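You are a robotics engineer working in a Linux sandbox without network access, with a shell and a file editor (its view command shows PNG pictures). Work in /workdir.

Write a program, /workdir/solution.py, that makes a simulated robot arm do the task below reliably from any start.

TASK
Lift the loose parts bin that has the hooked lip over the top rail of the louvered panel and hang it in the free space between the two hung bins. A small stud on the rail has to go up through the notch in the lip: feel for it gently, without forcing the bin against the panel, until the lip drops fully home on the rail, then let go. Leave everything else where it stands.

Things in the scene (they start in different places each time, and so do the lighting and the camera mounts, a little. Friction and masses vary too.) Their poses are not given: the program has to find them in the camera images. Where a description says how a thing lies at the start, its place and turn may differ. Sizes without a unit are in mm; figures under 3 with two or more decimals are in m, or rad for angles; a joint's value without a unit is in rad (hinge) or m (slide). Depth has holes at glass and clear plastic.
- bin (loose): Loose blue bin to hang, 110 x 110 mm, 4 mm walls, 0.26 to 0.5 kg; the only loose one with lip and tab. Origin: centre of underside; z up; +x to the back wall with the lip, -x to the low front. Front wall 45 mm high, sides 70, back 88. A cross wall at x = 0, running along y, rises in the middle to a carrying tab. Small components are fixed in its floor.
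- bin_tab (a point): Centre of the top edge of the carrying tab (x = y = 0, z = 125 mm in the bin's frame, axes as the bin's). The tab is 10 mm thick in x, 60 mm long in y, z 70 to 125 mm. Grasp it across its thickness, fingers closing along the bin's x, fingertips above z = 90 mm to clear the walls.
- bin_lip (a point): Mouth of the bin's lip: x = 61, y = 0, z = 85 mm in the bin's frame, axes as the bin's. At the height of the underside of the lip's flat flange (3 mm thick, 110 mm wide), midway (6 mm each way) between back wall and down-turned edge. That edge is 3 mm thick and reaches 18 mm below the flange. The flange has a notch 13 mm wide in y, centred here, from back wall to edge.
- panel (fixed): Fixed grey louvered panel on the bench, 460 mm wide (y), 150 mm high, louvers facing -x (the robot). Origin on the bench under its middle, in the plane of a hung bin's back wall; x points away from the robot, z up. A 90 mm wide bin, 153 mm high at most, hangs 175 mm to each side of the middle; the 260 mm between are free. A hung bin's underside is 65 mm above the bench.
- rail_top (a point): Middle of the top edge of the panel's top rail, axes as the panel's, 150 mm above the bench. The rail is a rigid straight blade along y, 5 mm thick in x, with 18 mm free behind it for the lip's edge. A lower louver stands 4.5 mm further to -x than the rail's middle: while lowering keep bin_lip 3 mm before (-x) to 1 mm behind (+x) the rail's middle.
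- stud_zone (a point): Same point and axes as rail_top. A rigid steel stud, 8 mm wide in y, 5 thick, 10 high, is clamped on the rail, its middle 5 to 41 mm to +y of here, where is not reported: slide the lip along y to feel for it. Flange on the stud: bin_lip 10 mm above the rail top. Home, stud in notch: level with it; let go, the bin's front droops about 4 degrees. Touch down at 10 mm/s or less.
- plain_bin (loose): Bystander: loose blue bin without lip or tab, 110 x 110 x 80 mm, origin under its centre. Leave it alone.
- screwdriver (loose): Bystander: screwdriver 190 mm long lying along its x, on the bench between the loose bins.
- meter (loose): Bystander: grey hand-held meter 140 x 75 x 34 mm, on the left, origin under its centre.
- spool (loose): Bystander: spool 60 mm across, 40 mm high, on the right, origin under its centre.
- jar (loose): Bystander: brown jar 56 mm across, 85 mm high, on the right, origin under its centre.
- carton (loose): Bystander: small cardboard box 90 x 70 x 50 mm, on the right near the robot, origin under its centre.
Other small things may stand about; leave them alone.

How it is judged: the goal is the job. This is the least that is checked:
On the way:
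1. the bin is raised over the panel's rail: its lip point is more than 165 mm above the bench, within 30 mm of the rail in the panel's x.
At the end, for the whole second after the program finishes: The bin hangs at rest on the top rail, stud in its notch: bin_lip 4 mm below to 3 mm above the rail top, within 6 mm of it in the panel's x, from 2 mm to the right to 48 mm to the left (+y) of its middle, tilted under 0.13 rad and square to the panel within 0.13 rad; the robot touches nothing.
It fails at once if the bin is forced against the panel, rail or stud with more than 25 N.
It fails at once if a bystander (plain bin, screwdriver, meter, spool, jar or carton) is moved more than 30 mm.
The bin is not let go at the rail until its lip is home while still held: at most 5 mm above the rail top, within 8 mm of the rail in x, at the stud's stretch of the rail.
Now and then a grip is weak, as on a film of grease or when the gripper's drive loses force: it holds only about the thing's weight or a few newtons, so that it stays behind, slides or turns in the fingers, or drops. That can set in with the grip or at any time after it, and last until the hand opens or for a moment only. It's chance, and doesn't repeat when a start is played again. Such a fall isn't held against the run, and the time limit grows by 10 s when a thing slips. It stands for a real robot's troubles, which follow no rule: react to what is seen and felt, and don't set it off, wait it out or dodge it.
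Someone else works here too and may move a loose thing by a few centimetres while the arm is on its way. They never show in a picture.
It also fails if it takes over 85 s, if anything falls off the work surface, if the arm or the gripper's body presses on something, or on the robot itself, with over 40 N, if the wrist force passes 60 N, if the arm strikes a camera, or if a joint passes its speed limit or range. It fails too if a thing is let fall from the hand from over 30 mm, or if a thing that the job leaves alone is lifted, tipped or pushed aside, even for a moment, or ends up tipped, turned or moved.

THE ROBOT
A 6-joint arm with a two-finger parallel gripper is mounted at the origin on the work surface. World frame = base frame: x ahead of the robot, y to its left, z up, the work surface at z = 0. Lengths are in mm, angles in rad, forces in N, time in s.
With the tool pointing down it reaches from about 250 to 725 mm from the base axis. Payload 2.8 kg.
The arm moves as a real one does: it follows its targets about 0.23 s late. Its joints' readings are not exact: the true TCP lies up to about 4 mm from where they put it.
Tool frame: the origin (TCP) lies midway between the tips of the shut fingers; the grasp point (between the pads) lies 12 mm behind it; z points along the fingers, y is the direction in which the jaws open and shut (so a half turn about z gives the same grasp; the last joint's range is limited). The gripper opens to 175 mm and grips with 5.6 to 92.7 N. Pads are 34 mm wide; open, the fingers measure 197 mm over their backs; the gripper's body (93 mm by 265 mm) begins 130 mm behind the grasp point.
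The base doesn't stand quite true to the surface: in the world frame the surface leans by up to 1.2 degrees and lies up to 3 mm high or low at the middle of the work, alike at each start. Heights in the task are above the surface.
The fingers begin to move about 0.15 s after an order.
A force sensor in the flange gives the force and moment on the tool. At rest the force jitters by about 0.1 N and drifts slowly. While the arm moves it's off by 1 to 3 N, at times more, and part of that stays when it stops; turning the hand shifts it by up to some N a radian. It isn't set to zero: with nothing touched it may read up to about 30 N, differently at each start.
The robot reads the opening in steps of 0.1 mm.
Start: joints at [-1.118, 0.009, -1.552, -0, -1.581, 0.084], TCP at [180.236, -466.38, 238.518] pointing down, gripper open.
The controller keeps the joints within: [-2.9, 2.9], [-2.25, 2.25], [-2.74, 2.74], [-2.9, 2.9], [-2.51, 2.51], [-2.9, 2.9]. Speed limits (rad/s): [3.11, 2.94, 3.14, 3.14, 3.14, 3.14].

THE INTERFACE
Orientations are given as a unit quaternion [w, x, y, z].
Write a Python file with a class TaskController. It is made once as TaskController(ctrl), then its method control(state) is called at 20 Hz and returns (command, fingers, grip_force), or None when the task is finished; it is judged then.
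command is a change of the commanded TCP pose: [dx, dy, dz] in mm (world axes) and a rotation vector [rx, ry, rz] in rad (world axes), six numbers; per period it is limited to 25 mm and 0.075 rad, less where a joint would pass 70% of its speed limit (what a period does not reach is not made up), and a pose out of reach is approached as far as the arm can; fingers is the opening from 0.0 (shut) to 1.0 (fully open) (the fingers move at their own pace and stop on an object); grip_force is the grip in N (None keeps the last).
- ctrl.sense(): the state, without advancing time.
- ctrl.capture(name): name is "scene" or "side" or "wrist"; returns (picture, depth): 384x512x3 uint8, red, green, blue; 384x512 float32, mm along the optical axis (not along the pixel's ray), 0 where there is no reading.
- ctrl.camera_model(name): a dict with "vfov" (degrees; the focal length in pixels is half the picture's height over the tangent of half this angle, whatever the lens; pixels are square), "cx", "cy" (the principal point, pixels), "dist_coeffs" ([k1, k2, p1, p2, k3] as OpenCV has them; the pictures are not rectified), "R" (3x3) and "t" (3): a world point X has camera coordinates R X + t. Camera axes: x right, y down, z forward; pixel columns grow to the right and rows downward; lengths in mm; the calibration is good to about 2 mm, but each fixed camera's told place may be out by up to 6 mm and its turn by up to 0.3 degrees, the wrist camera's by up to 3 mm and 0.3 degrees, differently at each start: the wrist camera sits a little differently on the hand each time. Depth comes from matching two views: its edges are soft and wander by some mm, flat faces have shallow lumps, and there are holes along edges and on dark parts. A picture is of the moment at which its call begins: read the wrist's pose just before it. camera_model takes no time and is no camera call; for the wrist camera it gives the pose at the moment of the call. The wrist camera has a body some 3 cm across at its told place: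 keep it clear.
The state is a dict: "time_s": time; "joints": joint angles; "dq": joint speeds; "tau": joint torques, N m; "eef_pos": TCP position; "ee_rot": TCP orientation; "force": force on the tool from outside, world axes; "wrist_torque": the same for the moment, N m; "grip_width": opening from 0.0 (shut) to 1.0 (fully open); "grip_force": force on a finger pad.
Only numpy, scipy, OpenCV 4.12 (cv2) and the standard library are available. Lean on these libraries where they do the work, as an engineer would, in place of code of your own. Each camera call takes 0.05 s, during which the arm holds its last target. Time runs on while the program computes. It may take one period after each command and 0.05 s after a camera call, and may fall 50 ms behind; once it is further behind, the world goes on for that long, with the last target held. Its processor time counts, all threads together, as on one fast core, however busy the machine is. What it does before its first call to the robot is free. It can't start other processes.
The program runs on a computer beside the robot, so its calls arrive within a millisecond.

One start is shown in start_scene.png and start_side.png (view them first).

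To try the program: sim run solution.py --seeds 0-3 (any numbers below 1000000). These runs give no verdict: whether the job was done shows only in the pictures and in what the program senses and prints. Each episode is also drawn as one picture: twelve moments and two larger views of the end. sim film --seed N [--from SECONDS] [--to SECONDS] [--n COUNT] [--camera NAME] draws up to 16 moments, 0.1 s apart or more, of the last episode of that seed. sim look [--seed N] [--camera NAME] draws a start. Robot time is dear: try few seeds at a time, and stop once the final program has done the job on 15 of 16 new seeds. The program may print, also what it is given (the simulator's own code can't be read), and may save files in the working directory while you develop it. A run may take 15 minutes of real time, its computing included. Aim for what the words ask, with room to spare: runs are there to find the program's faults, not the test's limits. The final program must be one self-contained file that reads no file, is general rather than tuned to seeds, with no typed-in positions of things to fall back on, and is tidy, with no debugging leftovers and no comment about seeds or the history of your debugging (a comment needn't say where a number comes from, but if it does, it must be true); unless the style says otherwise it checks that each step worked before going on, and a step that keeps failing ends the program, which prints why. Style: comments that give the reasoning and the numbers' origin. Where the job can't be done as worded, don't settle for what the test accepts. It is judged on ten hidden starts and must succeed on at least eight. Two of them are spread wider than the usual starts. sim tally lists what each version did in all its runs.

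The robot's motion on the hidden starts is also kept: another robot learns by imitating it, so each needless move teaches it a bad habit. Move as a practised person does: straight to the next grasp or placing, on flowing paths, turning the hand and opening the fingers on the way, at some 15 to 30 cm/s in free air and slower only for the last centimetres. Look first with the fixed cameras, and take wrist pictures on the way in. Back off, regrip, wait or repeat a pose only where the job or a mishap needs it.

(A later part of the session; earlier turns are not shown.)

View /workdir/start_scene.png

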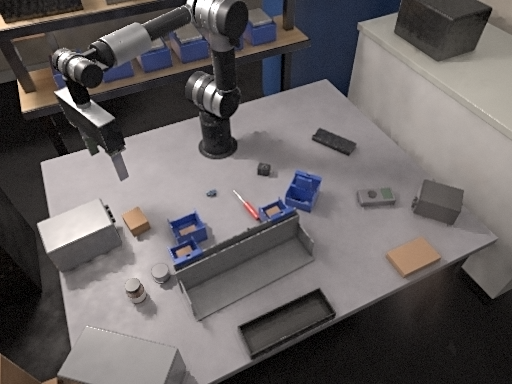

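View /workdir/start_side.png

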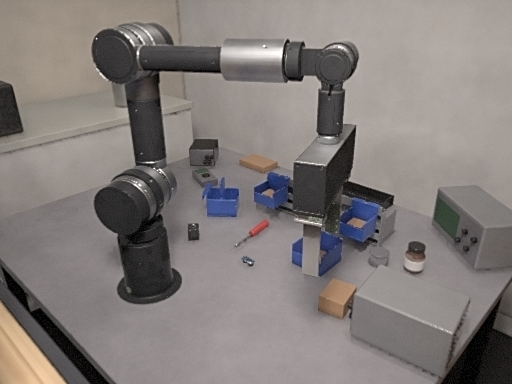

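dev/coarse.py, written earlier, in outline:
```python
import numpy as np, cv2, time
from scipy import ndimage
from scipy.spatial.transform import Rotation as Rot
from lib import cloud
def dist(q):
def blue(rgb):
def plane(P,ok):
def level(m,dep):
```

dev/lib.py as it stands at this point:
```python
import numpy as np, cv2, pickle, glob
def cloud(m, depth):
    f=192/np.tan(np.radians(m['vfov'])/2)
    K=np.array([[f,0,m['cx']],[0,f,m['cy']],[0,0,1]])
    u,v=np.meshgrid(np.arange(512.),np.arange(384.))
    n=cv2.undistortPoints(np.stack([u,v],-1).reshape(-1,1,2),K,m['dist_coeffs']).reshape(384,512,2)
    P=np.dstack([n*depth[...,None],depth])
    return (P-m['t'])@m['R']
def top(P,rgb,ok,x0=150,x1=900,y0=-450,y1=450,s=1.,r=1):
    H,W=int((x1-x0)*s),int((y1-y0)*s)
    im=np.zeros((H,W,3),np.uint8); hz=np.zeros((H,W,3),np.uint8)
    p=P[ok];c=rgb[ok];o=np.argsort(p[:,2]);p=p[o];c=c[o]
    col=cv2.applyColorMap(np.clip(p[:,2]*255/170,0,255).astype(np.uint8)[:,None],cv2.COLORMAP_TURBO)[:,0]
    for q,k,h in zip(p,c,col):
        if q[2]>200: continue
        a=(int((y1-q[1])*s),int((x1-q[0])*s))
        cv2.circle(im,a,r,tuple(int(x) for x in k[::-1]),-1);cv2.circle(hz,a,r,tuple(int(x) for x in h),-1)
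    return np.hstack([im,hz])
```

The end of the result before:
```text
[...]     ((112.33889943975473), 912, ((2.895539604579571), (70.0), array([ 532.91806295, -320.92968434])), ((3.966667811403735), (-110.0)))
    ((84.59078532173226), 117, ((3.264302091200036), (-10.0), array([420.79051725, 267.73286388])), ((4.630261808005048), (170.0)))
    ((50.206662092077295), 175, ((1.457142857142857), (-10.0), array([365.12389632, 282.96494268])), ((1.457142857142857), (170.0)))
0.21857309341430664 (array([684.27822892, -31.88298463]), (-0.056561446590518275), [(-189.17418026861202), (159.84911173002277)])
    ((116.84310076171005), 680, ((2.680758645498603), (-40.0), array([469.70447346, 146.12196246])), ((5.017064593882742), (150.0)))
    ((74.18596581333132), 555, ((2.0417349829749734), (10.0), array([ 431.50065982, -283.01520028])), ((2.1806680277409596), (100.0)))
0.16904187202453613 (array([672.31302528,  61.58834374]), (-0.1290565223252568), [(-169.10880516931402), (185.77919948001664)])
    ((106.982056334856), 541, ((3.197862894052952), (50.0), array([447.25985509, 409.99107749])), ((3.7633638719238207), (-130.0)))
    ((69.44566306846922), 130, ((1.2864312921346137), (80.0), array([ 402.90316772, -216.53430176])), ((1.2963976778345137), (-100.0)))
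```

```bash
cd /workdir; cat > dev/explore.py <<'E'
import sys; sys.path.insert(0,'/workdir/dev')
import numpy as np, pickle, time
from coarse import *
def wrap(a): return (a+np.pi)%(2*np.pi)-np.pi
class TaskController:
    def __init__(s, ctrl): s.c=ctrl; s.g=None; s.log=[]; s.pics=[]
    def control(s, st):
        s.st=st
        if s.g is None: s.g=s.run()
        r=next(s.g,None)
        if r is None: pickle.dump((s.log,s.pics),open('/workdir/data/ex_%d.pkl'%s.id,'wb'))
        else: s.log.append((st,s.p.copy(),s.yaw))
        return r
    def pic(s,tag,n='wrist'):
        st=s.c.sense();m=s.c.camera_model(n);s.pics.append((tag,st,m)+tuple(s.c.capture(n)))
    def go(s,p,yaw,v=250,shots=0):
        p0,y0=s.p.copy(),s.yaw;n=int(max(np.linalg.norm(p-p0)/v,abs(yaw-y0)/1.0,.3)*1.5*20)
        for i in range(1,n+1):
            u=i/n;u=u*u*(3-2*u);q=p0+(p-p0)*u;y=y0+(yaw-y0)*u
            r=np.hypot(*q[:2]);q[:2]*=max(1,340/r)
            if shots and i>n*.6 and i%shots==0:s.pic('mov')
            d=np.r_[q-s.p,0,0,y-s.yaw];s.p=q;s.yaw=y
            yield d,s.f,60.
    def wait(s,n):
        for i in range(n): yield np.zeros(6),s.f,60.
    def run(s):
        st=s.st;s.id=abs(int(st['force'][0]*10));print('id',s.id)
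        s.p=st['eef_pos'].copy();R=Rot.from_quat(st['ee_rot'],scalar_first=True).as_matrix();s.yaw=np.arctan2(R[1,0],R[0,0]);s.f=.3
        s.pic('s','scene');_,_,m,rgb,dep=s.pics[-1]
        rail,a,_,res,c=coarse(m,rgb,dep);_,by,bp=res[0][2];by=np.radians(by)
        sg=min((1,-1),key=lambda g:max(abs(np.arctan2(bp[1],bp[0])-by-g*np.pi/2),abs(-a-g*np.pi/2))+.1*g)
        h=lambda p:c[0]*(p[0]-450)+c[1]*p[1]
        print(rail,a,bp,by,sg,c)
        yield from s.go(np.r_[bp,230],by+sg*np.pi/2,shots=5);yield from s.wait(10);s.pic('above')
        yield from s.go(np.r_[bp,160],s.yaw);yield from s.wait(10);s.pic('near')
        yield from s.go(np.r_[bp,98+h(bp)],s.yaw,80);yield from s.wait(10);s.pic('down')
        s.f=0;yield from s.wait(25);s.pic('grip')
        yield from s.go(np.r_[bp,210],s.yaw);yield from s.wait(10);s.pic('lift')
        n=np.array([np.cos(a),np.sin(a)]);t=np.array([-n[1],n[0]])
        yield from s.go(np.r_[rail-130*n+23*t,210],a+sg*np.pi/2,shots=5);yield from s.wait(10);s.pic('pre')
        yield from s.go(np.r_[rail-90*n+23*t,210],s.yaw);yield from s.wait(10);s.pic('pre2')
        yield from s.go(np.r_[rail-62*n+23*t,210],s.yaw);yield from s.wait(10);s.pic('over');s.pic('sc','scene');s.pic('sd','side')
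E
sim run dev/explore.py --seeds 1-3; ls pics data
```

```text
seed 1: ran (14.35 s, 0.15 s of it while the program computed)
  peaks (forces smoothed over 0.04 s; joint_speed as a share of its limit): {'wrist_N': 10.34, 'joint_speed': 0.26}
  printed:
    id 17
    [690.24681948  64.29237009] 0.14652046205810904 [ 407.36984822 -344.21980181] 0.6981317007977318 -1 [ 0.01840423 -0.00056361 -0.39338105]
seed 2: stopped at 9.45 s: the force at the wrist passed 60 N (9.45 s, 0.09 s of it while the program computed)
  peaks (forces smoothed over 0.04 s; joint_speed as a share of its limit): {'wrist_N': 61.82, 'joint_speed': 0.39}; upsets: ['bin was moved 19 mm at 3.6 s']
  printed:
    id 4
    [564.22356701  24.0523178 ] -0.1317328482439432 [ 532.91806295 -320.92968434] 1.2217304763960306 -1 [ 0.01436955  0.00105326 -0.05448504]
seed 3: stopped at 7.68 s: the force at the wrist passed 60 N (7.68 s, 0.09 s of it while the program computed)
  peaks (forces smoothed over 0.04 s; joint_speed as a share of its limit): {'wrist_N': 63.31, 'joint_speed': 0.29}; upsets: ['bin was moved 25 mm at 3.7 s']
  printed:
    id 53
    [642.73098289 -42.78630197] 0.030243880277216997 [352.6914978  303.70572037] -1.0471975511965976 1 [ 0.02027305 -0.00541994  0.14982328]
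seed 1 drawn, picture: /workdir/pics/film_9_1.png
seed 2 drawn, picture: /workdir/pics/film_9_2.png
seed 3 drawn, picture: /workdir/pics/film_9_3.png
3 run
data:
ex_17.pkl
start_1799224128642159550.pkl
start_1799224128642383714.pkl
start_1799224129877325517.pkl
start_1799224130609105377.pkl
start_1799224132703095047.pkl
start_1799224133033532165.pkl

pics:
a.png
b.png
c.png
film_9_1.png
film_9_2.png
film_9_3.png
```

```bash
cd /workdir/dev; cat > v3.py <<'E'
from lib import *
log,pics=pickle.load(open('/workdir/data/ex_17.pkl','rb'))
print([p[0] for p in pics])
sel=[p for p in pics if p[0] in('above','near','down','grip','lift','pre','pre2','over')]
sel=[pics[1]]+sel
ims=[p[3][...,::-1] for p in sel]
cv2.imwrite('/workdir/pics/a.png',np.vstack([np.hstack(ims[i:i+3]) for i in (0,3,6)]))
o=[]
for p in sel[-3:]:
    P=cloud(p[2],p[4]);h=cv2.applyColorMap(np.clip((P[...,2]-60)*255/170,0,255).astype(np.uint8),cv2.COLORMAP_TURBO);h[p[4]==0]=0
    o.append(cv2.resize(np.hstack([p[3][:270,60:360,::-1],h[:270,60:360]]),None,fx=2.5,fy=2.5,interpolation=cv2.INTER_CUBIC))
cv2.imwrite('/workdir/pics/b.png',np.vstack(o))
np.set_printoptions(precision=2,suppress=True,linewidth=200)
for st,p,y in log[::3]: print('%.2f'%st['time_s'],p,st['eef_pos']-p,st['force'],st['wrist_torque'],'%.1f %.1f'%(st['grip_width']*175,st['grip_force']))
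E
python3 v3.py
```

View /workdir/pics/a.png

View /workdir/pics/b.png

```text
['s', 'mov', 'mov', 'mov', 'above', 'near', 'down', 'grip', 'lift', 'mov', 'mov', 'mov', 'mov', 'pre', 'pre2', 'over', 'sc', 'sd']
0.00 [ 180.99 -465.9   238.2 ] [-0.74 -0.4   0.03] [  1.71 -10.88  -4.94] [0.04 0.01 0.02] 174.9 0.0
0.35 [ 191.28 -460.36  237.82] [-11.02  -5.97   0.48] [  1.61 -10.7   -4.71] [ 0.03 -0.01  0.02] 174.9 0.0
0.50 [ 211.57 -449.46  237.09] [-27.42 -15.43   2.03] [  0.71 -10.88  -4.55] [-0.02  0.1   0.  ] 147.6 0.0
0.65 [ 239.13 -434.65  236.09] [-41.29 -23.     3.1 ] [  0.98 -10.98  -5.5 ] [-0.01  0.08  0.  ] 110.0 0.0
0.80 [ 271.23 -417.39  234.93] [-51.42 -27.9    2.94] [  1.1  -11.33  -4.89] [-0.    0.05 -0.  ] 72.1 0.0
0.95 [ 305.15 -399.16  233.7 ] [-57.07 -31.24   3.62] [  1.92 -10.77  -4.97] [-0.01  0.02 -0.  ] 53.5 0.0
1.10 [ 338.16 -381.42  232.51] [-58.9  -30.91   3.78] [  1.02 -10.19  -5.2 ] [0.04 0.04 0.02] 52.5 0.0
1.30 [ 367.53 -365.63  231.44] [-46.33 -23.88   3.17] [ 2.95 -9.7  -3.84] [ 0.07 -0.08 -0.01] 52.5 0.0
1.45 [ 390.55 -353.26  230.61] [-44.2  -22.46   3.15] [ 3.63 -9.08 -5.44] [ 0.03  0.03 -0.  ] 52.5 0.0
1.65 [ 404.48 -345.78  230.1 ] [-27.76 -13.74   2.33] [ 2.69 -8.2  -5.05] [ 0.05 -0.02 -0.03] 52.5 0.0
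1.85 [ 407.37 -344.22  230.  ] [-9.89 -5.1   0.96] [ 4.12 -8.49 -3.8 ] [ 0.08 -0.07  0.  ] 52.5 0.0
2.00 [ 407.37 -344.22  230.  ] [-2.99 -1.41  0.25] [ 3.67 -8.94 -4.87] [ 0.07 -0.02  0.01] 52.5 0.0
2.15 [ 407.37 -344.22  230.  ] [-1.07 -0.58  0.38] [ 3.06 -8.98 -5.11] [0.05 0.01 0.  ] 52.5 0.0
2.30 [ 407.37 -344.22  230.  ] [-0.51 -0.38  0.42] [ 3.51 -8.91 -5.18] [ 0.02  0.01 -0.  ] 52.5 0.0
2.50 [ 407.37 -344.22  211.85] [-0.13 -0.23 18.47] [ 2.92 -8.91 -5.04] [ 0.04  0.05 -0.02] 52.5 0.0
2.65 [ 407.37 -344.22  178.15] [ 1.93 -1.55 47.71] [ 3.59 -8.75 -1.78] [ 0.02 -0.   -0.01] 52.5 0.0
2.80 [ 407.37 -344.22  160.  ] [ 1.14 -0.88 41.54] [ 3.19 -9.08 -3.64] [ 0.03  0.03 -0.  ] 52.5 0.0
2.95 [ 407.37 -344.22  160.  ] [ 0.13 -0.15 15.27] [ 2.7  -9.18 -6.2 ] [ 0.01  0.01 -0.01] 52.5 0.0
3.10 [ 407.37 -344.22  160.  ] [-0.04 -0.03  4.21] [ 3.01 -8.81 -5.1 ] [ 0.04  0.03 -0.01] 52.5 0.0
3.25 [ 407.37 -344.22  160.  ] [ 0.39 -0.35  1.94] [ 3.92 -8.66 -4.95] [0.02 0.   0.01] 52.5 0.0
3.45 [ 407.37 -344.22  158.66] [ 0.25 -0.26  2.3 ] [ 3.14 -8.45 -4.55] [ 0.04  0.02 -0.02] 52.5 0.0
3.60 [ 407.37 -344.22  152.41] [ 0.21 -0.19  7.77] [ 3.56 -8.78 -4.84] [ 0.02  0.01 -0.01] 52.5 0.0
3.75 [ 407.37 -344.22  142.55] [ 0.21 -0.22 14.24] [ 4.19 -8.74 -4.54] [ 0.03  0.02 -0.02] 52.5 0.0
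3.90 [ 407.37 -344.22  130.74] [ 0.09 -0.14 18.76] [ 2.8  -8.8  -4.25] [ 0.03  0.01 -0.  ] 52.5 0.0
4.05 [ 407.37 -344.22  118.66] [ 0.03 -0.08 20.67] [ 3.23 -8.45 -4.49] [0.04 0.03 0.  ] 52.5 0.0
4.20 [ 407.37 -344.22  107.97] [ 0.   -0.06 19.82] [ 3.3  -9.42 -4.62] [0.03 0.02 0.01] 52.5 0.0
4.35 [ 407.37 -344.22  100.33] [-0.04 -0.03 16.04] [ 3.15 -8.78 -4.31] [0.02 0.01 0.  ] 52.5 0.0
4.50 [ 407.37 -344.22   97.41] [-0.09 -0.01  9.37] [ 3.68 -8.77 -4.15] [ 0.01  0.03 -0.02] 52.5 0.0
4.65 [ 407.37 -344.22   97.41] [-0.11  0.03  3.26] [ 3.61 -9.6  -4.63] [0.01 0.03 0.  ] 52.5 0.0
4.80 [ 407.37 -344.22   97.41] [ 0.04 -0.09  1.19] [ 3.66 -8.52 -4.45] [ 0.04  0.01 -0.01] 52.5 0.0
4.95 [ 407.37 -344.22   97.41] [ 0.16 -0.14  0.73] [ 3.51 -9.2  -4.35] [ 0.04  0.01 -0.01] 52.5 0.0
5.15 [ 407.37 -344.22   97.41] [0.16 0.   0.45] [ 3.42 -8.98 -4.09] [0.03 0.03 0.  ] 52.5 0.0
5.30 [ 407.37 -344.22   97.41] [0.12 0.01 0.35] [ 3.57 -9.12 -4.45] [ 0.02  0.01 -0.01] 47.1 0.0
5.45 [ 407.37 -344.22   97.41] [-0.07 -0.24  0.33] [  2.05 -10.11  -3.76] [-0.21  0.32  0.02] 12.7 0.6
5.60 [ 407.37 -344.22   97.41] [ 0.09 -0.28  0.37] [ 2.54 -8.53  1.18] [ 0.34 -0.16  0.03] 9.9 59.9
5.75 [ 407.37 -344.22   97.41] [ 0.09 -0.29  0.38] [ 2.73 -8.52  1.1 ] [ 0.3  -0.15  0.02] 9.9 59.9
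5.90 [ 407.37 -344.22   97.41] [ 0.09 -0.31  0.38] [ 2.69 -8.64  1.35] [ 0.33 -0.14  0.03] 9.9 59.9
6.05 [ 407.37 -344.22   97.41] [ 0.08 -0.29  0.38] [ 2.62 -8.34  1.13] [ 0.32 -0.15  0.03] 9.9 59.9
6.20 [ 407.37 -344.22   97.41] [ 0.09 -0.32  0.38] [ 2.61 -8.47  1.44] [ 0.31 -0.13  0.03] 9.9 59.9
6.35 [ 407.37 -344.22   99.31] [ 0.09 -0.3  -1.52] [ 2.66 -8.99  0.9 ] [ 0.3  -0.13  0.02] 9.9 59.9
6.55 [ 407.37 -344.22  122.83] [  0.09  -0.28 -25.05] [ 2.73 -8.68  1.18] [ 0.32 -0.13  0.02] 9.9 59.9
6.70 [ 407.37 -344.22  160.19] [ -2.18   1.36 -56.59] [  2.24  -9.22 -12.21] [ 0.17  0.05 -0.01] 9.9 59.9
6.85 [ 407.37 -344.22  194.78] [ -0.74   0.31 -62.98] [  3.62  -8.62 -10.75] [-0.03 -0.04 -0.01] 9.9 59.9
7.00 [ 407.37 -344.22  210.  ] [  0.32  -0.45 -43.37] [ 3.26 -9.21 -8.88] [ 0.   -0.01 -0.01] 9.9 59.9
7.15 [ 407.37 -344.22  210.  ] [  0.9   -0.88 -15.9 ] [ 3.47 -8.18 -7.27] [-0.01 -0.03  0.  ] 9.9 59.9
7.30 [ 407.37 -344.22  210.  ] [ 0.21 -0.37 -4.93] [ 3.24 -9.47 -9.18] [-0.   -0.01 -0.  ] 9.9 59.9
7.45 [ 407.37 -344.22  210.  ] [-0.33  0.   -1.97] [ 3.65 -9.12 -9.21] [ 0.01 -0.   -0.  ] 9.9 59.9
7.65 [ 408.02 -342.44  210.  ] [-0.89 -1.84 -0.43] [ 3.54 -9.18 -9.4 ] [-0.   -0.01 -0.01] 9.9 59.9
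7.80 [ 411.29 -333.52  210.  ] [ -4.05 -10.67   0.12] [ 2.88 -9.51 -8.94] [-0.07  0.04 -0.  ] 9.9 59.9
7.95 [ 416.99 -317.95  210.  ] [ -7.25 -22.75   1.79] [  3.86 -10.33  -8.39] [-0.14 -0.01  0.  ] 9.9 59.9
8.10 [ 424.77 -296.68  210.  ] [-11.58 -32.53   1.16] [  2.55 -10.04  -8.66] [-0.1   0.04 -0.02] 9.9 59.9
8.25 [ 434.3  -270.66  210.  ] [-15.23 -41.28   0.89] [  2.18 -10.11  -9.37] [-0.09  0.01  0.  ] 9.9 59.9
8.40 [ 445.21 -240.84  210.  ] [-18.13 -48.85   1.04] [  3.55 -10.29  -8.72] [-0.07  0.03  0.01] 9.9 59.9
8.55 [ 457.17 -208.17  210.  ] [-20.39 -54.83   1.13] [ 2.51 -9.71 -8.97] [-0.05  0.01  0.01] 9.9 59.9
8.70 [ 469.82 -173.6   210.  ] [-21.96 -59.19   1.22] [  2.58 -10.54  -9.77] [-0.04  0.01  0.  ] 9.9 59.9
8.85 [ 482.83 -138.08  210.  ] [-22.89 -61.9    1.29] [  2.78 -11.21  -9.04] [-0.04 -0.01  0.01] 9.9 59.9
9.00 [ 495.83 -102.56  210.  ] [-23.24 -62.95   1.33] [  2.4  -11.35  -9.55] [-0.   -0.06  0.01] 9.9 59.9
9.15 [508.48 -67.99 210.  ] [-24.27 -62.05   1.38] [  1.99 -10.68  -8.49] [0.   0.03 0.01] 9.9 59.9
9.30 [520.44 -35.32 210.  ] [-23.32 -59.8    1.71] [  2.4  -10.37  -8.82] [ 0.02 -0.02  0.01] 9.9 59.9
9.50 [531.36  -5.5  210.  ] [-19.45 -48.87   1.46] [  1.11 -11.24  -9.73] [-0.02  0.02  0.03] 9.9 59.9
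9.70 [540.88  20.52 210.  ] [-15.14 -39.07   1.72] [  2.02 -10.31  -8.4 ] [ 0.19 -0.1   0.02] 9.9 59.9
9.85 [548.67  41.79 210.  ] [-14.67 -38.19   1.54] [  0.67 -12.    -8.64] [-0.03  0.01  0.03] 9.9 59.9
10.05 [554.36  57.36 210.  ] [-10.26 -26.18   1.57] [  1.97 -10.52  -8.25] [ 0.11 -0.05  0.03] 9.9 59.9
10.20 [557.63  66.28 210.  ] [ -8.26 -20.05   1.59] [  0.85 -11.55  -8.3 ] [0.04 0.   0.03] 9.9 59.9
10.40 [558.28  68.07 210.  ] [-2.99 -7.25  0.88] [  0.88 -11.19  -9.27] [ 0.06 -0.03  0.03] 9.9 59.9
10.55 [558.28  68.07 210.  ] [-1.05 -2.41  0.35] [  0.8  -11.5   -9.26] [ 0.06 -0.05  0.04] 9.9 59.9
10.70 [558.28  68.07 210.  ] [-0.35 -0.97  0.36] [  0.44 -11.82  -8.88] [ 0.01 -0.    0.04] 9.9 59.9
10.85 [558.28  68.07 210.  ] [-0.11 -0.58  0.4 ] [  0.26 -11.7   -9.12] [ 0.   -0.01  0.03] 9.9 59.9
11.05 [568.54  69.58 210.  ] [-10.25  -1.8    0.37] [  0.13 -11.69  -9.19] [-0.01  0.02  0.03] 9.9 59.9
11.20 [587.59  72.39 210.  ] [-25.73  -3.9    0.98] [ -1.09 -11.98  -8.84] [-0.04  0.18  0.04] 9.9 59.9
11.35 [597.85  73.91 210.  ] [-22.49  -2.75   1.14] [  0.4  -10.97  -9.19] [0.   0.02 0.03] 9.9 59.9
11.50 [597.85  73.91 210.  ] [-7.99  0.12 -0.17] [  1.29 -11.52  -9.31] [ 0.03 -0.19  0.03] 9.9 59.9
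11.65 [597.85  73.91 210.  ] [-2.44  1.21 -0.73] [  0.57 -11.76  -9.42] [-0.01 -0.07  0.02] 9.9 59.9
11.80 [597.85  73.91 210.  ] [-0.9   0.95  0.43] [  0.12 -11.72  -9.26] [-0.01 -0.04  0.04] 9.9 59.9
12.00 [601.35  74.42 210.  ] [-3.74 -0.27  0.68] [  0.49 -12.28  -9.63] [ 0.   -0.    0.03] 9.9 59.9
12.15 [614.    76.29 210.  ] [-15.35  -2.22   0.69] [ -0.71 -11.69  -9.64] [-0.02  0.11  0.05] 9.9 59.9
12.30 [624.6   77.85 210.  ] [-18.47  -2.71   1.1 ] [ -0.13 -11.37  -8.37] [-0.02  0.07  0.03] 9.9 59.9
12.45 [625.55  77.99 210.  ] [-8.33 -1.24  0.12] [  0.87 -11.61  -8.46] [-0.   -0.11  0.02] 9.9 59.9
12.60 [625.55  77.99 210.  ] [-3.92 -0.7  -1.02] [ -5.55 -12.18  -7.42] [-0.22  1.83  0.01] 9.9 60.0
12.75 [625.55  77.99 210.  ] [-3.59 -0.67 -0.82] [ -8.49 -12.57  -9.2 ] [-0.33  2.76  0.01] 9.9 60.1
```

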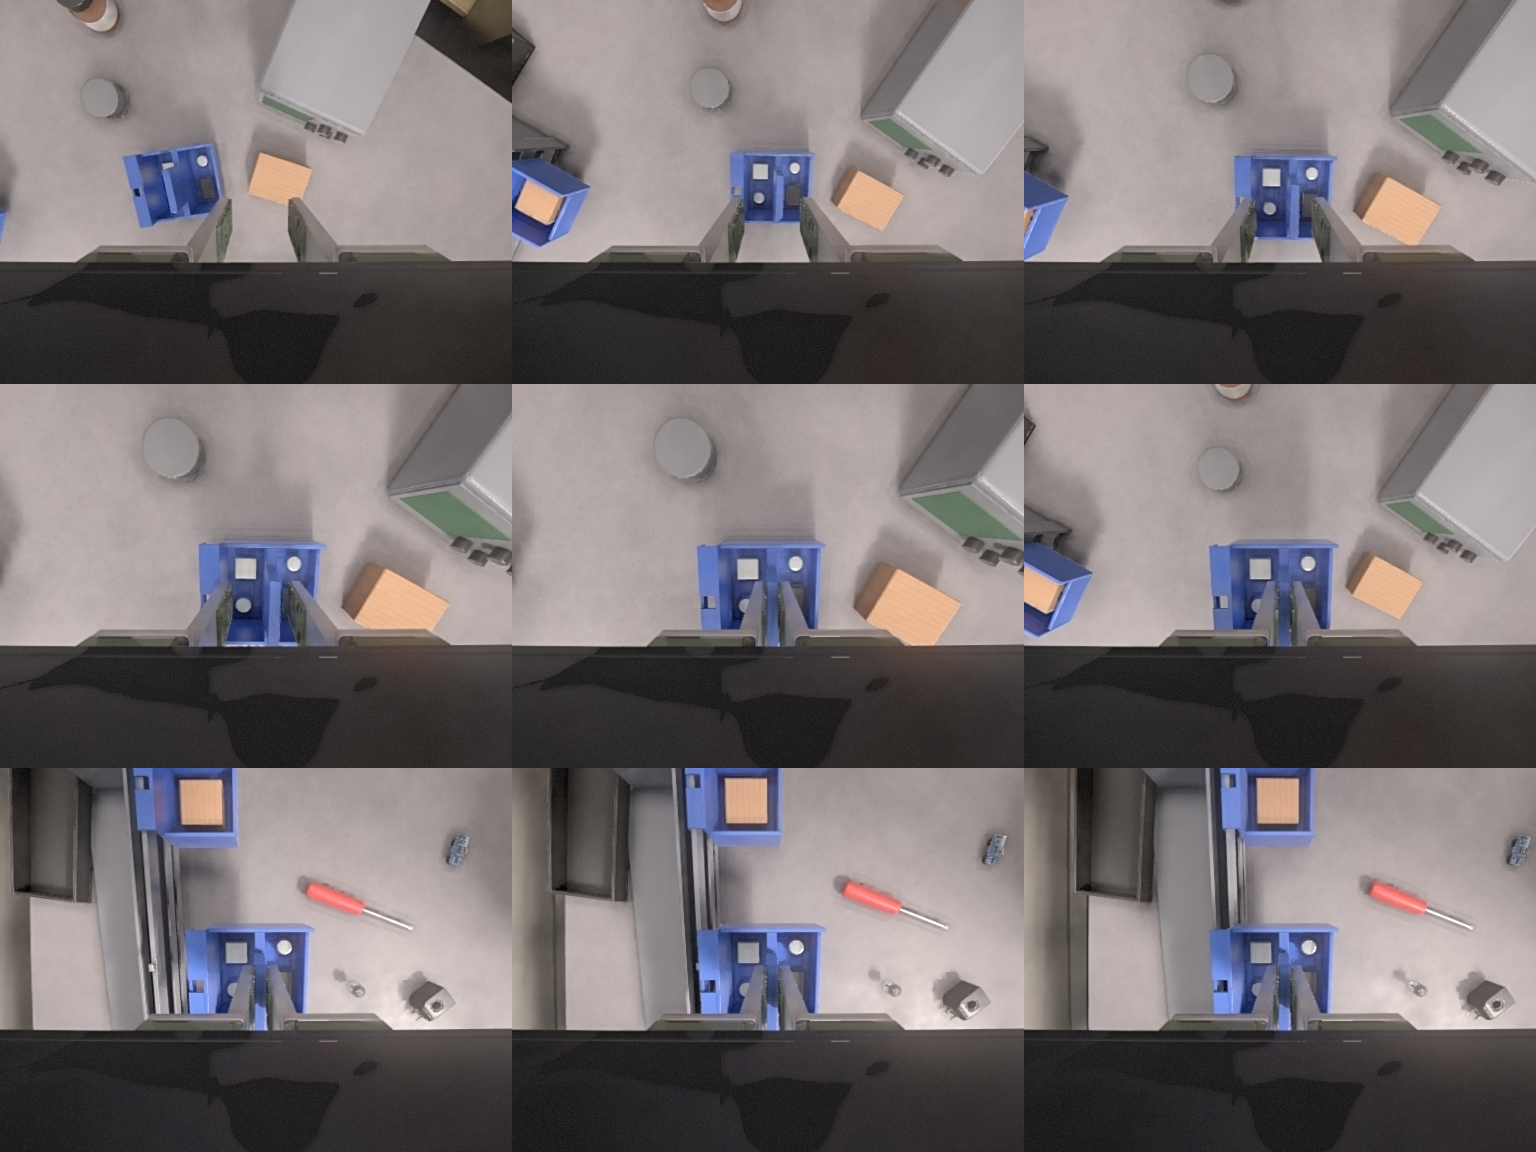

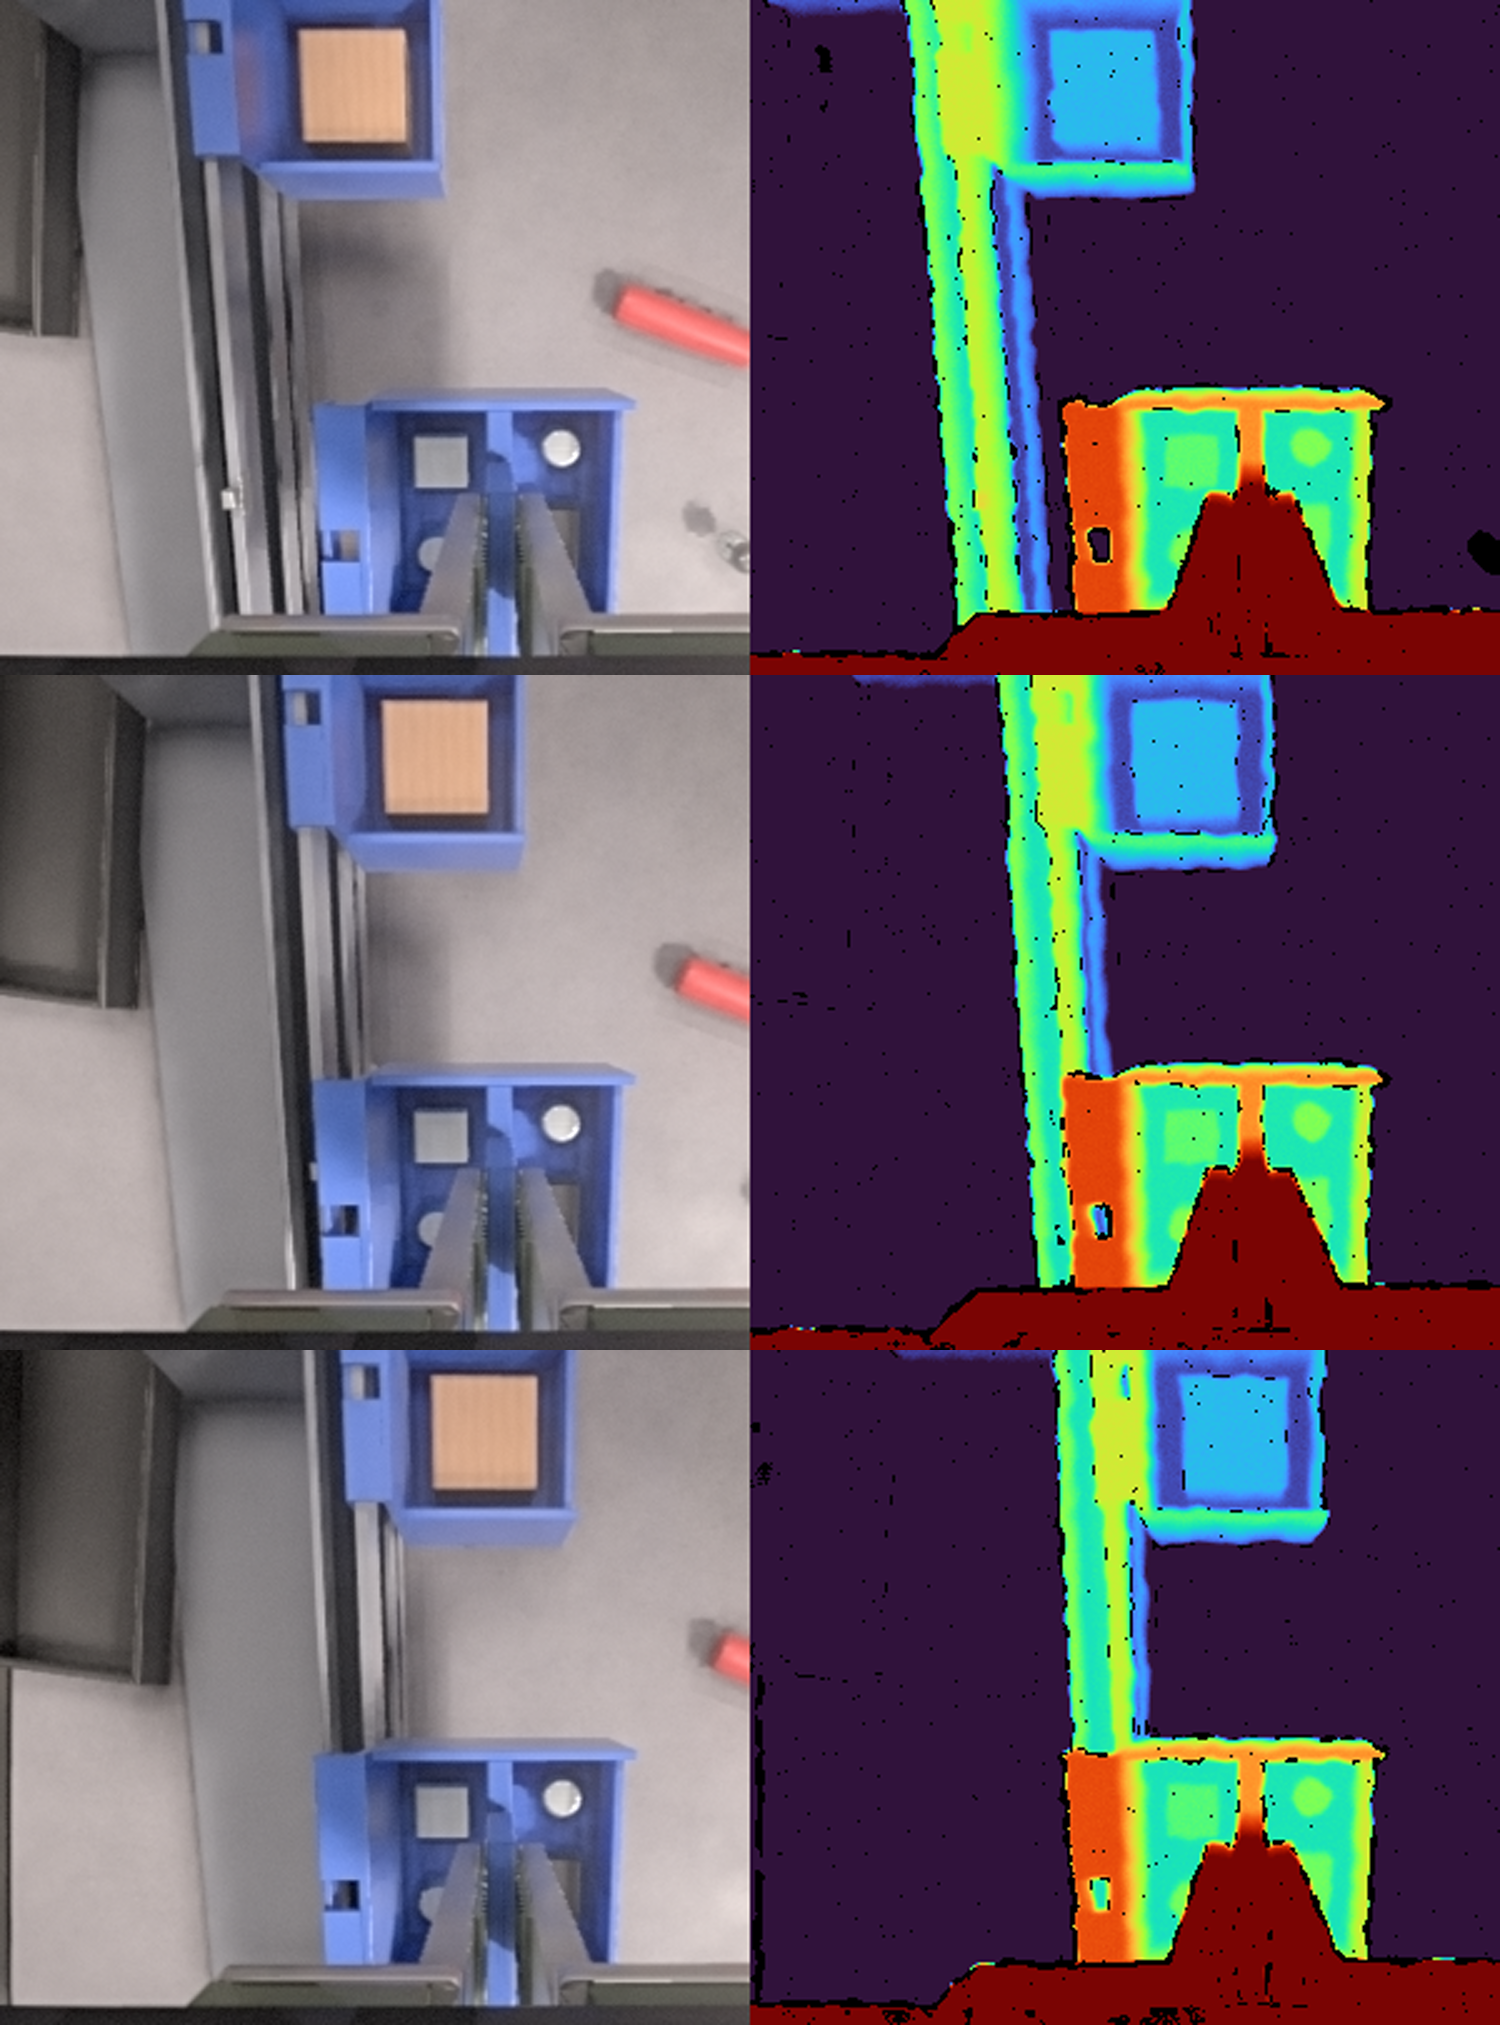

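```bash
cd /workdir/dev; cat > per.py <<'E'
import itertools
import cv2
import numpy as np
from scipy.optimize import least_squares
from scipy.spatial.transform import Rotation as Rot

cv2.setNumThreads(1)

class Pose:
    """A rigid transform: rotation matrix R and position p."""

    def __init__(self, R=np.eye(3), p=(0, 0, 0)):
        self.R, self.p = R, np.asarray(p, float)

    def __call__(self, points):
        return np.asarray(points) @ self.R.T + self.p

    def __mul__(self, other):
        return Pose(self.R @ other.R, self(other.p))

    def inv(self):
        return Pose(self.R.T, -self.p @ self.R)

    @property
    def yaw(self):
        return np.arctan2(self.R[1, 0], self.R[0, 0])

    @property
    def tilt(self):
        return np.arccos(min(self.R[2, 2], 1.0))


def planar(x=0.0, y=0.0, z=0.0, yaw=0.0):
    c, s = np.cos(yaw), np.sin(yaw)
    return Pose(np.array([[c, -s, 0], [s, c, 0], [0, 0, 1]]), (x, y, z))


def twist(v):
    return Pose(cv2.Rodrigues(np.asarray(v[3:], float))[0], v[:3])

BOXES = np.array([
    [-55, 55, -55, 55, 0, 4], [-55, -51, -55, 55, 0, 45], [51, 55, -55, 55, 0, 88],
    [-55, 55, -55, -51, 0, 70], [-55, 55, 51, 55, 0, 70],
    [-5, 5, -55, 55, 0, 70], [-5, 5, -30, 30, 0, 125],
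    [51, 70, -55, -6.5, 85, 88], [51, 70, 6.5, 55, 85, 88], [67, 70, -55, 55, 67, 88]], float)
BOX_LO, BOX_HI = BOXES[:, 0::2], BOXES[:, 1::2]

def bin_distance(points):
    d = np.maximum(BOX_LO - points[:, None], points[:, None] - BOX_HI)
    outside = np.maximum(d, 0)
    return (np.sqrt(np.einsum('ijk,ijk->ij', outside, outside)) + np.minimum(d.max(2), 0)).min(1)

def edge_samples(spacing=6.0):
    points, directions = [], []
    for box in BOXES.reshape(-1, 3, 2):
        for axis in range(3):
            lo, hi = box[axis]
            values = list(box)
            values[axis] = np.arange(lo + spacing / 2, hi - 2, spacing)
            on_edges = list(itertools.product(*values))
            points += on_edges
            directions += [np.eye(3)[axis]] * len(on_edges)
    return np.array(points), np.array(directions)
EDGE_POINTS, EDGE_DIRECTIONS = edge_samples()
GRID_LO, GRID_STEP, GRID_SHAPE = np.array([-90, -90, -20]), 2.5, np.array([73, 73, 69])
GRID = bin_distance(np.indices(GRID_SHAPE).reshape(3, -1).T * GRID_STEP + GRID_LO).reshape(GRID_SHAPE)

class View:
    def __init__(self, model, rgb, depth):
        focal = rgb.shape[0] / 2 / np.tan(np.radians(model["vfov"]) / 2)
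        self.K = np.array([[focal, 0, model["cx"]], [0, focal, model["cy"]], [0, 0, 1]])
        self.dist = np.asarray(model["dist_coeffs"], float)
        self.camera = Pose(np.asarray(model["R"]), model["t"]).inv()
        self.rgb, self.depth = rgb, depth
        r, g, b = cv2.split(rgb.astype(np.float32))
        self.chroma = b - (r + g) / 2
        self.blue = b - np.maximum(r, g) > 0.22 * (b + 12)

    def rays(self, pixels):
        if not len(pixels): return np.zeros((0,3))
        xy = cv2.undistortPoints(pixels.reshape(-1, 1, 2).astype(float), self.K, self.dist)[:, 0]
        return np.c_[xy, np.ones(len(xy))]

    def points(self, mask=True, step=1):
        rows, cols = np.multiply(np.nonzero((mask & (self.depth > 0))[::step, ::step]), step)
        return self.camera(self.rays(np.c_[cols, rows]) * self.depth[rows, cols, None])

    def project(self, points):
        q = self.camera.inv()(points.reshape(-1, 3))
        return cv2.projectPoints(q, np.zeros(3), np.zeros(3), self.K, self.dist)[0].reshape(*points.shape[:-1], 2)

def sample(image, pixels, how=cv2.INTER_LINEAR):
    return cv2.remap(image, pixels.astype(np.float32), None, how)

def outline_matches(view, pose, reach):
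    eye = pose.inv()(view.camera.p)
    across = np.cross(EDGE_POINTS - eye, EDGE_DIRECTIONS)
    across /= np.linalg.norm(across, axis=1, keepdims=True)
    points, across = np.r_[EDGE_POINTS, EDGE_POINTS], np.r_[across, -across]
    rays = (points + 0.2 * across - eye).T[:, None]
    a, b = (BOX_LO - eye).T[..., None] / rays, (BOX_HI - eye).T[..., None] / rays
    free = (np.minimum(a, b).max(0) > np.maximum(a, b).min(0)).all(0)
    points, across = points[free], across[free]
    start = view.project(pose(points))
    normal = view.project(pose(points + across)) - start
    normal /= np.linalg.norm(normal, axis=1, keepdims=True)
    steps = np.arange(-reach - 2, reach + 2.1, 0.5)
    scan = start[:, None] + steps[:, None] * normal[:, None]
    chroma = sample(view.chroma, scan)
    fall = chroma[:, :-4] - chroma[:, 4:]
    peak = fall[:, 2:-2].argmax(1) + 2
    rows = np.arange(len(points))
    window = peak[:, None] + np.arange(-2, 3)
    weight = np.maximum(fall[rows[:, None], window], 1e-3) ** 2
    found = start + normal * ((weight * steps[window + 2]).sum(1) / weight.sum(1))[:, None]
    sides = found[:, None] + np.array([-2.5, 3.5])[:, None] * normal[:, None]
    blue = sample(view.blue.view(np.uint8), sides, cv2.INTER_NEAREST) > 0
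    beyond = sample(view.depth, sides, cv2.INTER_NEAREST)[:, 1]
    own = view.camera.inv()(pose(points))[:, 2]
    good = blue[:, 0] & ~blue[:, 1] & (beyond > 0.93 * own)
    rays = view.rays(found[good]) @ view.camera.R.T
    normals = across[good] @ pose.R.T
    normals -= rays * (np.sum(normals * rays, 1) / np.sum(rays * rays, 1))[:, None]
    return points[good], normals

def thin(points, count):
    return points[::max(1, len(points) // count)]

def fit_bin(view, cloud, pose, free, reaches=(6,3,2)):
    centre=planar(z=80)
    for reach in reaches:
        near = pose.inv()(cloud)
        near = thin(near[(abs(near - [8, 0, 62]) < [75, 68, 75]).all(1)], 250)
        if len(near) < 40: return None
        edge, normals = outline_matches(view, pose, reach)
        normals = normals @ pose.R
        eye = pose.inv()(view.camera.p)
        def change(x):
            v = np.zeros(6); v[free] = x
            return centre*twist(v * [1, 1, 1, .02, .02, .02])*centre.inv()
        def residuals(x):
            move = change(x)
            return np.r_[0.5*bin_distance(move.inv()(near)), np.sum((move(edge) - eye) * normals, 1)]
        fit = least_squares(residuals, np.zeros(len(free)), loss="soft_l1", f_scale=0.4, max_nfev=5)
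        pose = pose * change(fit.x)
    r=abs(fit.fun)
    return pose, np.mean(r[:len(near)]<1.5), len(edge), np.mean(r[len(near):]<1.5), np.median(r[len(near):]),edge

def search_bin(cloud, bench, centre, yaws, span=32):
    local = bench.inv()(cloud) - [*centre, 0]
    local = thin(local[(np.hypot(*local[:, :2].T) < 85 + span)&(local[:,2]>8)&(local[:,2]<135)], 150)
    shifts = np.array(list(itertools.product(np.arange(-span, span + 1, 6.0), np.arange(-span, span + 1, 6.0), [0])))
    best = []
    for yaw in yaws:
        turn = planar(yaw=yaw)
        cells = (turn.inv()(local) - GRID_LO - shifts[:, None]) / GRID_STEP + 0.5
        d = GRID.take(np.ravel_multi_index(cells.astype(int).T, GRID_SHAPE, mode="clip"))
        cost = np.clip(d, 0, 10).mean(0)
        best.append((cost.min(), bench * planar(*centre, 0, yaw) * Pose(p=shifts[cost.argmin()])))
    return min(best, key=lambda b: b[0])

def fit_bench(view):
    p = view.points(step=8)
    p = p[(abs(p - [450, 0, 0]) < [400, 600, 30]).all(1)]
    A = np.c_[p[:, 0] - 450, p[:, 1], np.ones(len(p))]
    keep = np.ones(len(p), bool)
    for band in (10, 6, 4, 3, 3):
        c = np.linalg.lstsq(A[keep], p[keep, 2], rcond=None)[0]
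        keep = abs(p[:, 2] - A @ c) < band
    return twist([450, 0, c[2], c[1], -c[0], 0]) * planar(-450)
E
cat > v4.py <<'E'
from per import *
import pickle,time
np.set_printoptions(precision=2,suppress=True,linewidth=200)
log,pics=pickle.load(open('/workdir/data/ex_17.pkl','rb'))
pose=None;ims=[]
for tag,st,m,rgb,dep in pics[:-2]:
    t0=time.time();v=View(m,rgb,dep);b=fit_bench(v);cl=v.points(v.blue,1 if tag=='s' else 2);t1=time.time()
    tool=Pose(Rot.from_quat(st['ee_rot'],scalar_first=True).as_matrix(),st['eef_pos'])
    if st['grip_force']>1: g=tool*held
    else: c,g=search_bin(cl,b,(410,-340),np.radians(np.arange(0,360,10)))
    t2=time.time();r=fit_bin(v,cl,g,[0,1,2,3,4,5]);t3=time.time();pose=r[0];held=tool.inv()*pose
    e=lambda P:np.degrees(Rot.from_matrix(P.R).as_euler('XYZ'))
    print(tag,'%.0f %.0f %.0f'%((t1-t0)*1e3,(t2-t1)*1e3,(t3-t2)*1e3),'bench',b(np.array([450,0,0]))[2].round(1),e(b)[:2],'bin',(b.inv()*pose).p,e(b.inv()*pose),'lip in tool',held([61,0,85]),e(held),np.array(r[1:5]))
    im=cv2.resize(rgb[...,::-1],None,fx=4,fy=4,interpolation=cv2.INTER_CUBIC)
    for q in v.project(pose(EDGE_POINTS)):cv2.circle(im,tuple(np.rint(q*4+1.5).astype(int)),1,(0,255,255),-1)
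    for q in v.project(pose(r[5])):cv2.circle(im,tuple(np.rint(q*4+1.5).astype(int)),2,(0,0,255),-1)
    c=(v.project(pose(np.array([[0,0,60.]])))[0]*4).astype(int)
    if tag in('s','above','near','down','grip','over'):ims.append(cv2.getRectSubPix(im,(600,560),tuple(map(float,c))))
cv2.imwrite('/workdir/pics/a.png',np.vstack([np.hstack(ims[i:i+3]) for i in (0,3)]))
E
python3 v4.py
```

View /workdir/pics/a.png

```text
s 9 24 50 bench -12.0 [-0.09 -0.88] bin [ 395.13 -345.57    6.3 ] [ 1.85  3.05 37.58] lip in tool [ -48.84 -304.41  160.07] [178.6    2.4  106.54] [  0.65 141.     0.55   0.33]
mov 7 20 43 bench 1.2 [-0.17 -0.97] bin [ 401.54 -342.01   -0.03] [ 1.6  -2.46 38.67] lip in tool [  -8.89 -183.29  145.86] [-176.33   -0.47   98.32] [  0.88 196.     0.84   0.59]
mov 5 32 58 bench 1.1 [-0.16 -0.96] bin [ 397.27 -343.4     0.48] [ 0.34  0.84 38.69] lip in tool [  -0.99 -120.8   146.92] [-179.81    0.1    93.63] [  0.93 236.     1.     0.08]
mov 5 35 54 bench 1.1 [-0.13 -0.95] bin [ 395.97 -342.61    1.25] [ 1.16  1.65 39.19] lip in tool [ -3.   -74.   144.39] [-179.92    1.26   90.73] [  0.93 169.     1.     0.08]
above 6 34 65 bench 1.3 [-0.11 -0.94] bin [ 395.   -342.39    2.8 ] [ 1.88  2.54 39.06] lip in tool [ -4.97 -53.3  141.79] [179.9    2.39  89.17] [  0.87 163.     0.97   0.16]
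near 4 26 42 bench 1.1 [-0.12 -0.95] bin [ 395.21 -341.33    2.43] [ 2.66  2.05 39.15] lip in tool [ -5.81 -52.25  72.23] [-179.23    2.71   89.2 ] [  0.92 154.     0.92   0.11]
down 3 23 38 bench 1.1 [-0.13 -0.93] bin [ 394.75 -340.27    3.25] [ 3.49  2.16 38.97] lip in tool [ -5.31 -51.88   7.62] [-178.8     3.38   89.01] [  0.83 114.     1.     0.08]
grip 4 0 40 bench 1.2 [-0.13 -0.93] bin [ 403.35 -333.22    2.62] [ 3.15  2.27 40.05] lip in tool [ -6.74 -63.72   8.13] [-179.06    3.22   90.12] [  0.95 126.     0.98   0.3 ]
lift 4 0 42 bench 1.1 [-0.13 -0.94] bin [ 404.38 -333.28  113.36] [ 2.85  2.38 39.87] lip in tool [ -6.97 -63.75   8.91] [-179.3     2.94   89.93] [ 0.93 96.    1.    0.1 ]
mov 4 0 40 bench 0.2 [-0.08 -0.92] bin [498.44 -83.41 116.07] [ 3.18  1.34 20.99] lip in tool [ -6.84 -63.68   8.89] [-179.24    3.07   90.09] [  0.94 112.     1.     0.24]
mov 4 0 42 bench 0.0 [-0.06 -0.9 ] bin [520.65 -25.03 115.91] [ 3.27  1.2  16.58] lip in tool [ -6.87 -63.66   9.08] [-179.4     3.18   90.14] [  0.93 108.     1.     0.37]
mov 5 0 51 bench 0.2 [ 0.01 -0.98] bin [540.2   22.8  115.12] [ 3.2   0.62 13.05] lip in tool [ -7.01 -63.6    8.92] [-179.06    3.08   90.22] [  0.96 104.     1.     0.42]
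mov 6 0 52 bench 0.3 [ 0.01 -1.03] bin [553.43  57.97 114.65] [ 2.88  0.73 10.03] lip in tool [ -6.91 -63.79   9.21] [-179.32    2.8    89.87] [  0.93 115.     1.     0.1 ]
pre 4 0 43 bench 0.3 [ 0.03 -1.09] bin [562.39  79.33 113.65] [2.93 0.9  8.36] lip in tool [ -6.99 -63.76   8.72] [-179.39    2.91   90.02] [  0.93 115.     1.     0.08]
pre2 5 0 58 bench 0.7 [ 0.08 -1.28] bin [602.06  86.21 112.43] [3.03 1.02 8.58] lip in tool [ -6.86 -63.73   8.51] [-179.32    3.03   90.18] [  0.94 108.     1.     0.41]
over 4 0 55 bench 0.8 [ 0.08 -1.37] bin [625.51  88.97 110.51] [3.06 1.75 8.29] lip in tool [ -6.52 -63.39   8.19] [-179.43    3.18   89.98] [  0.91 120.     1.     0.12]
```

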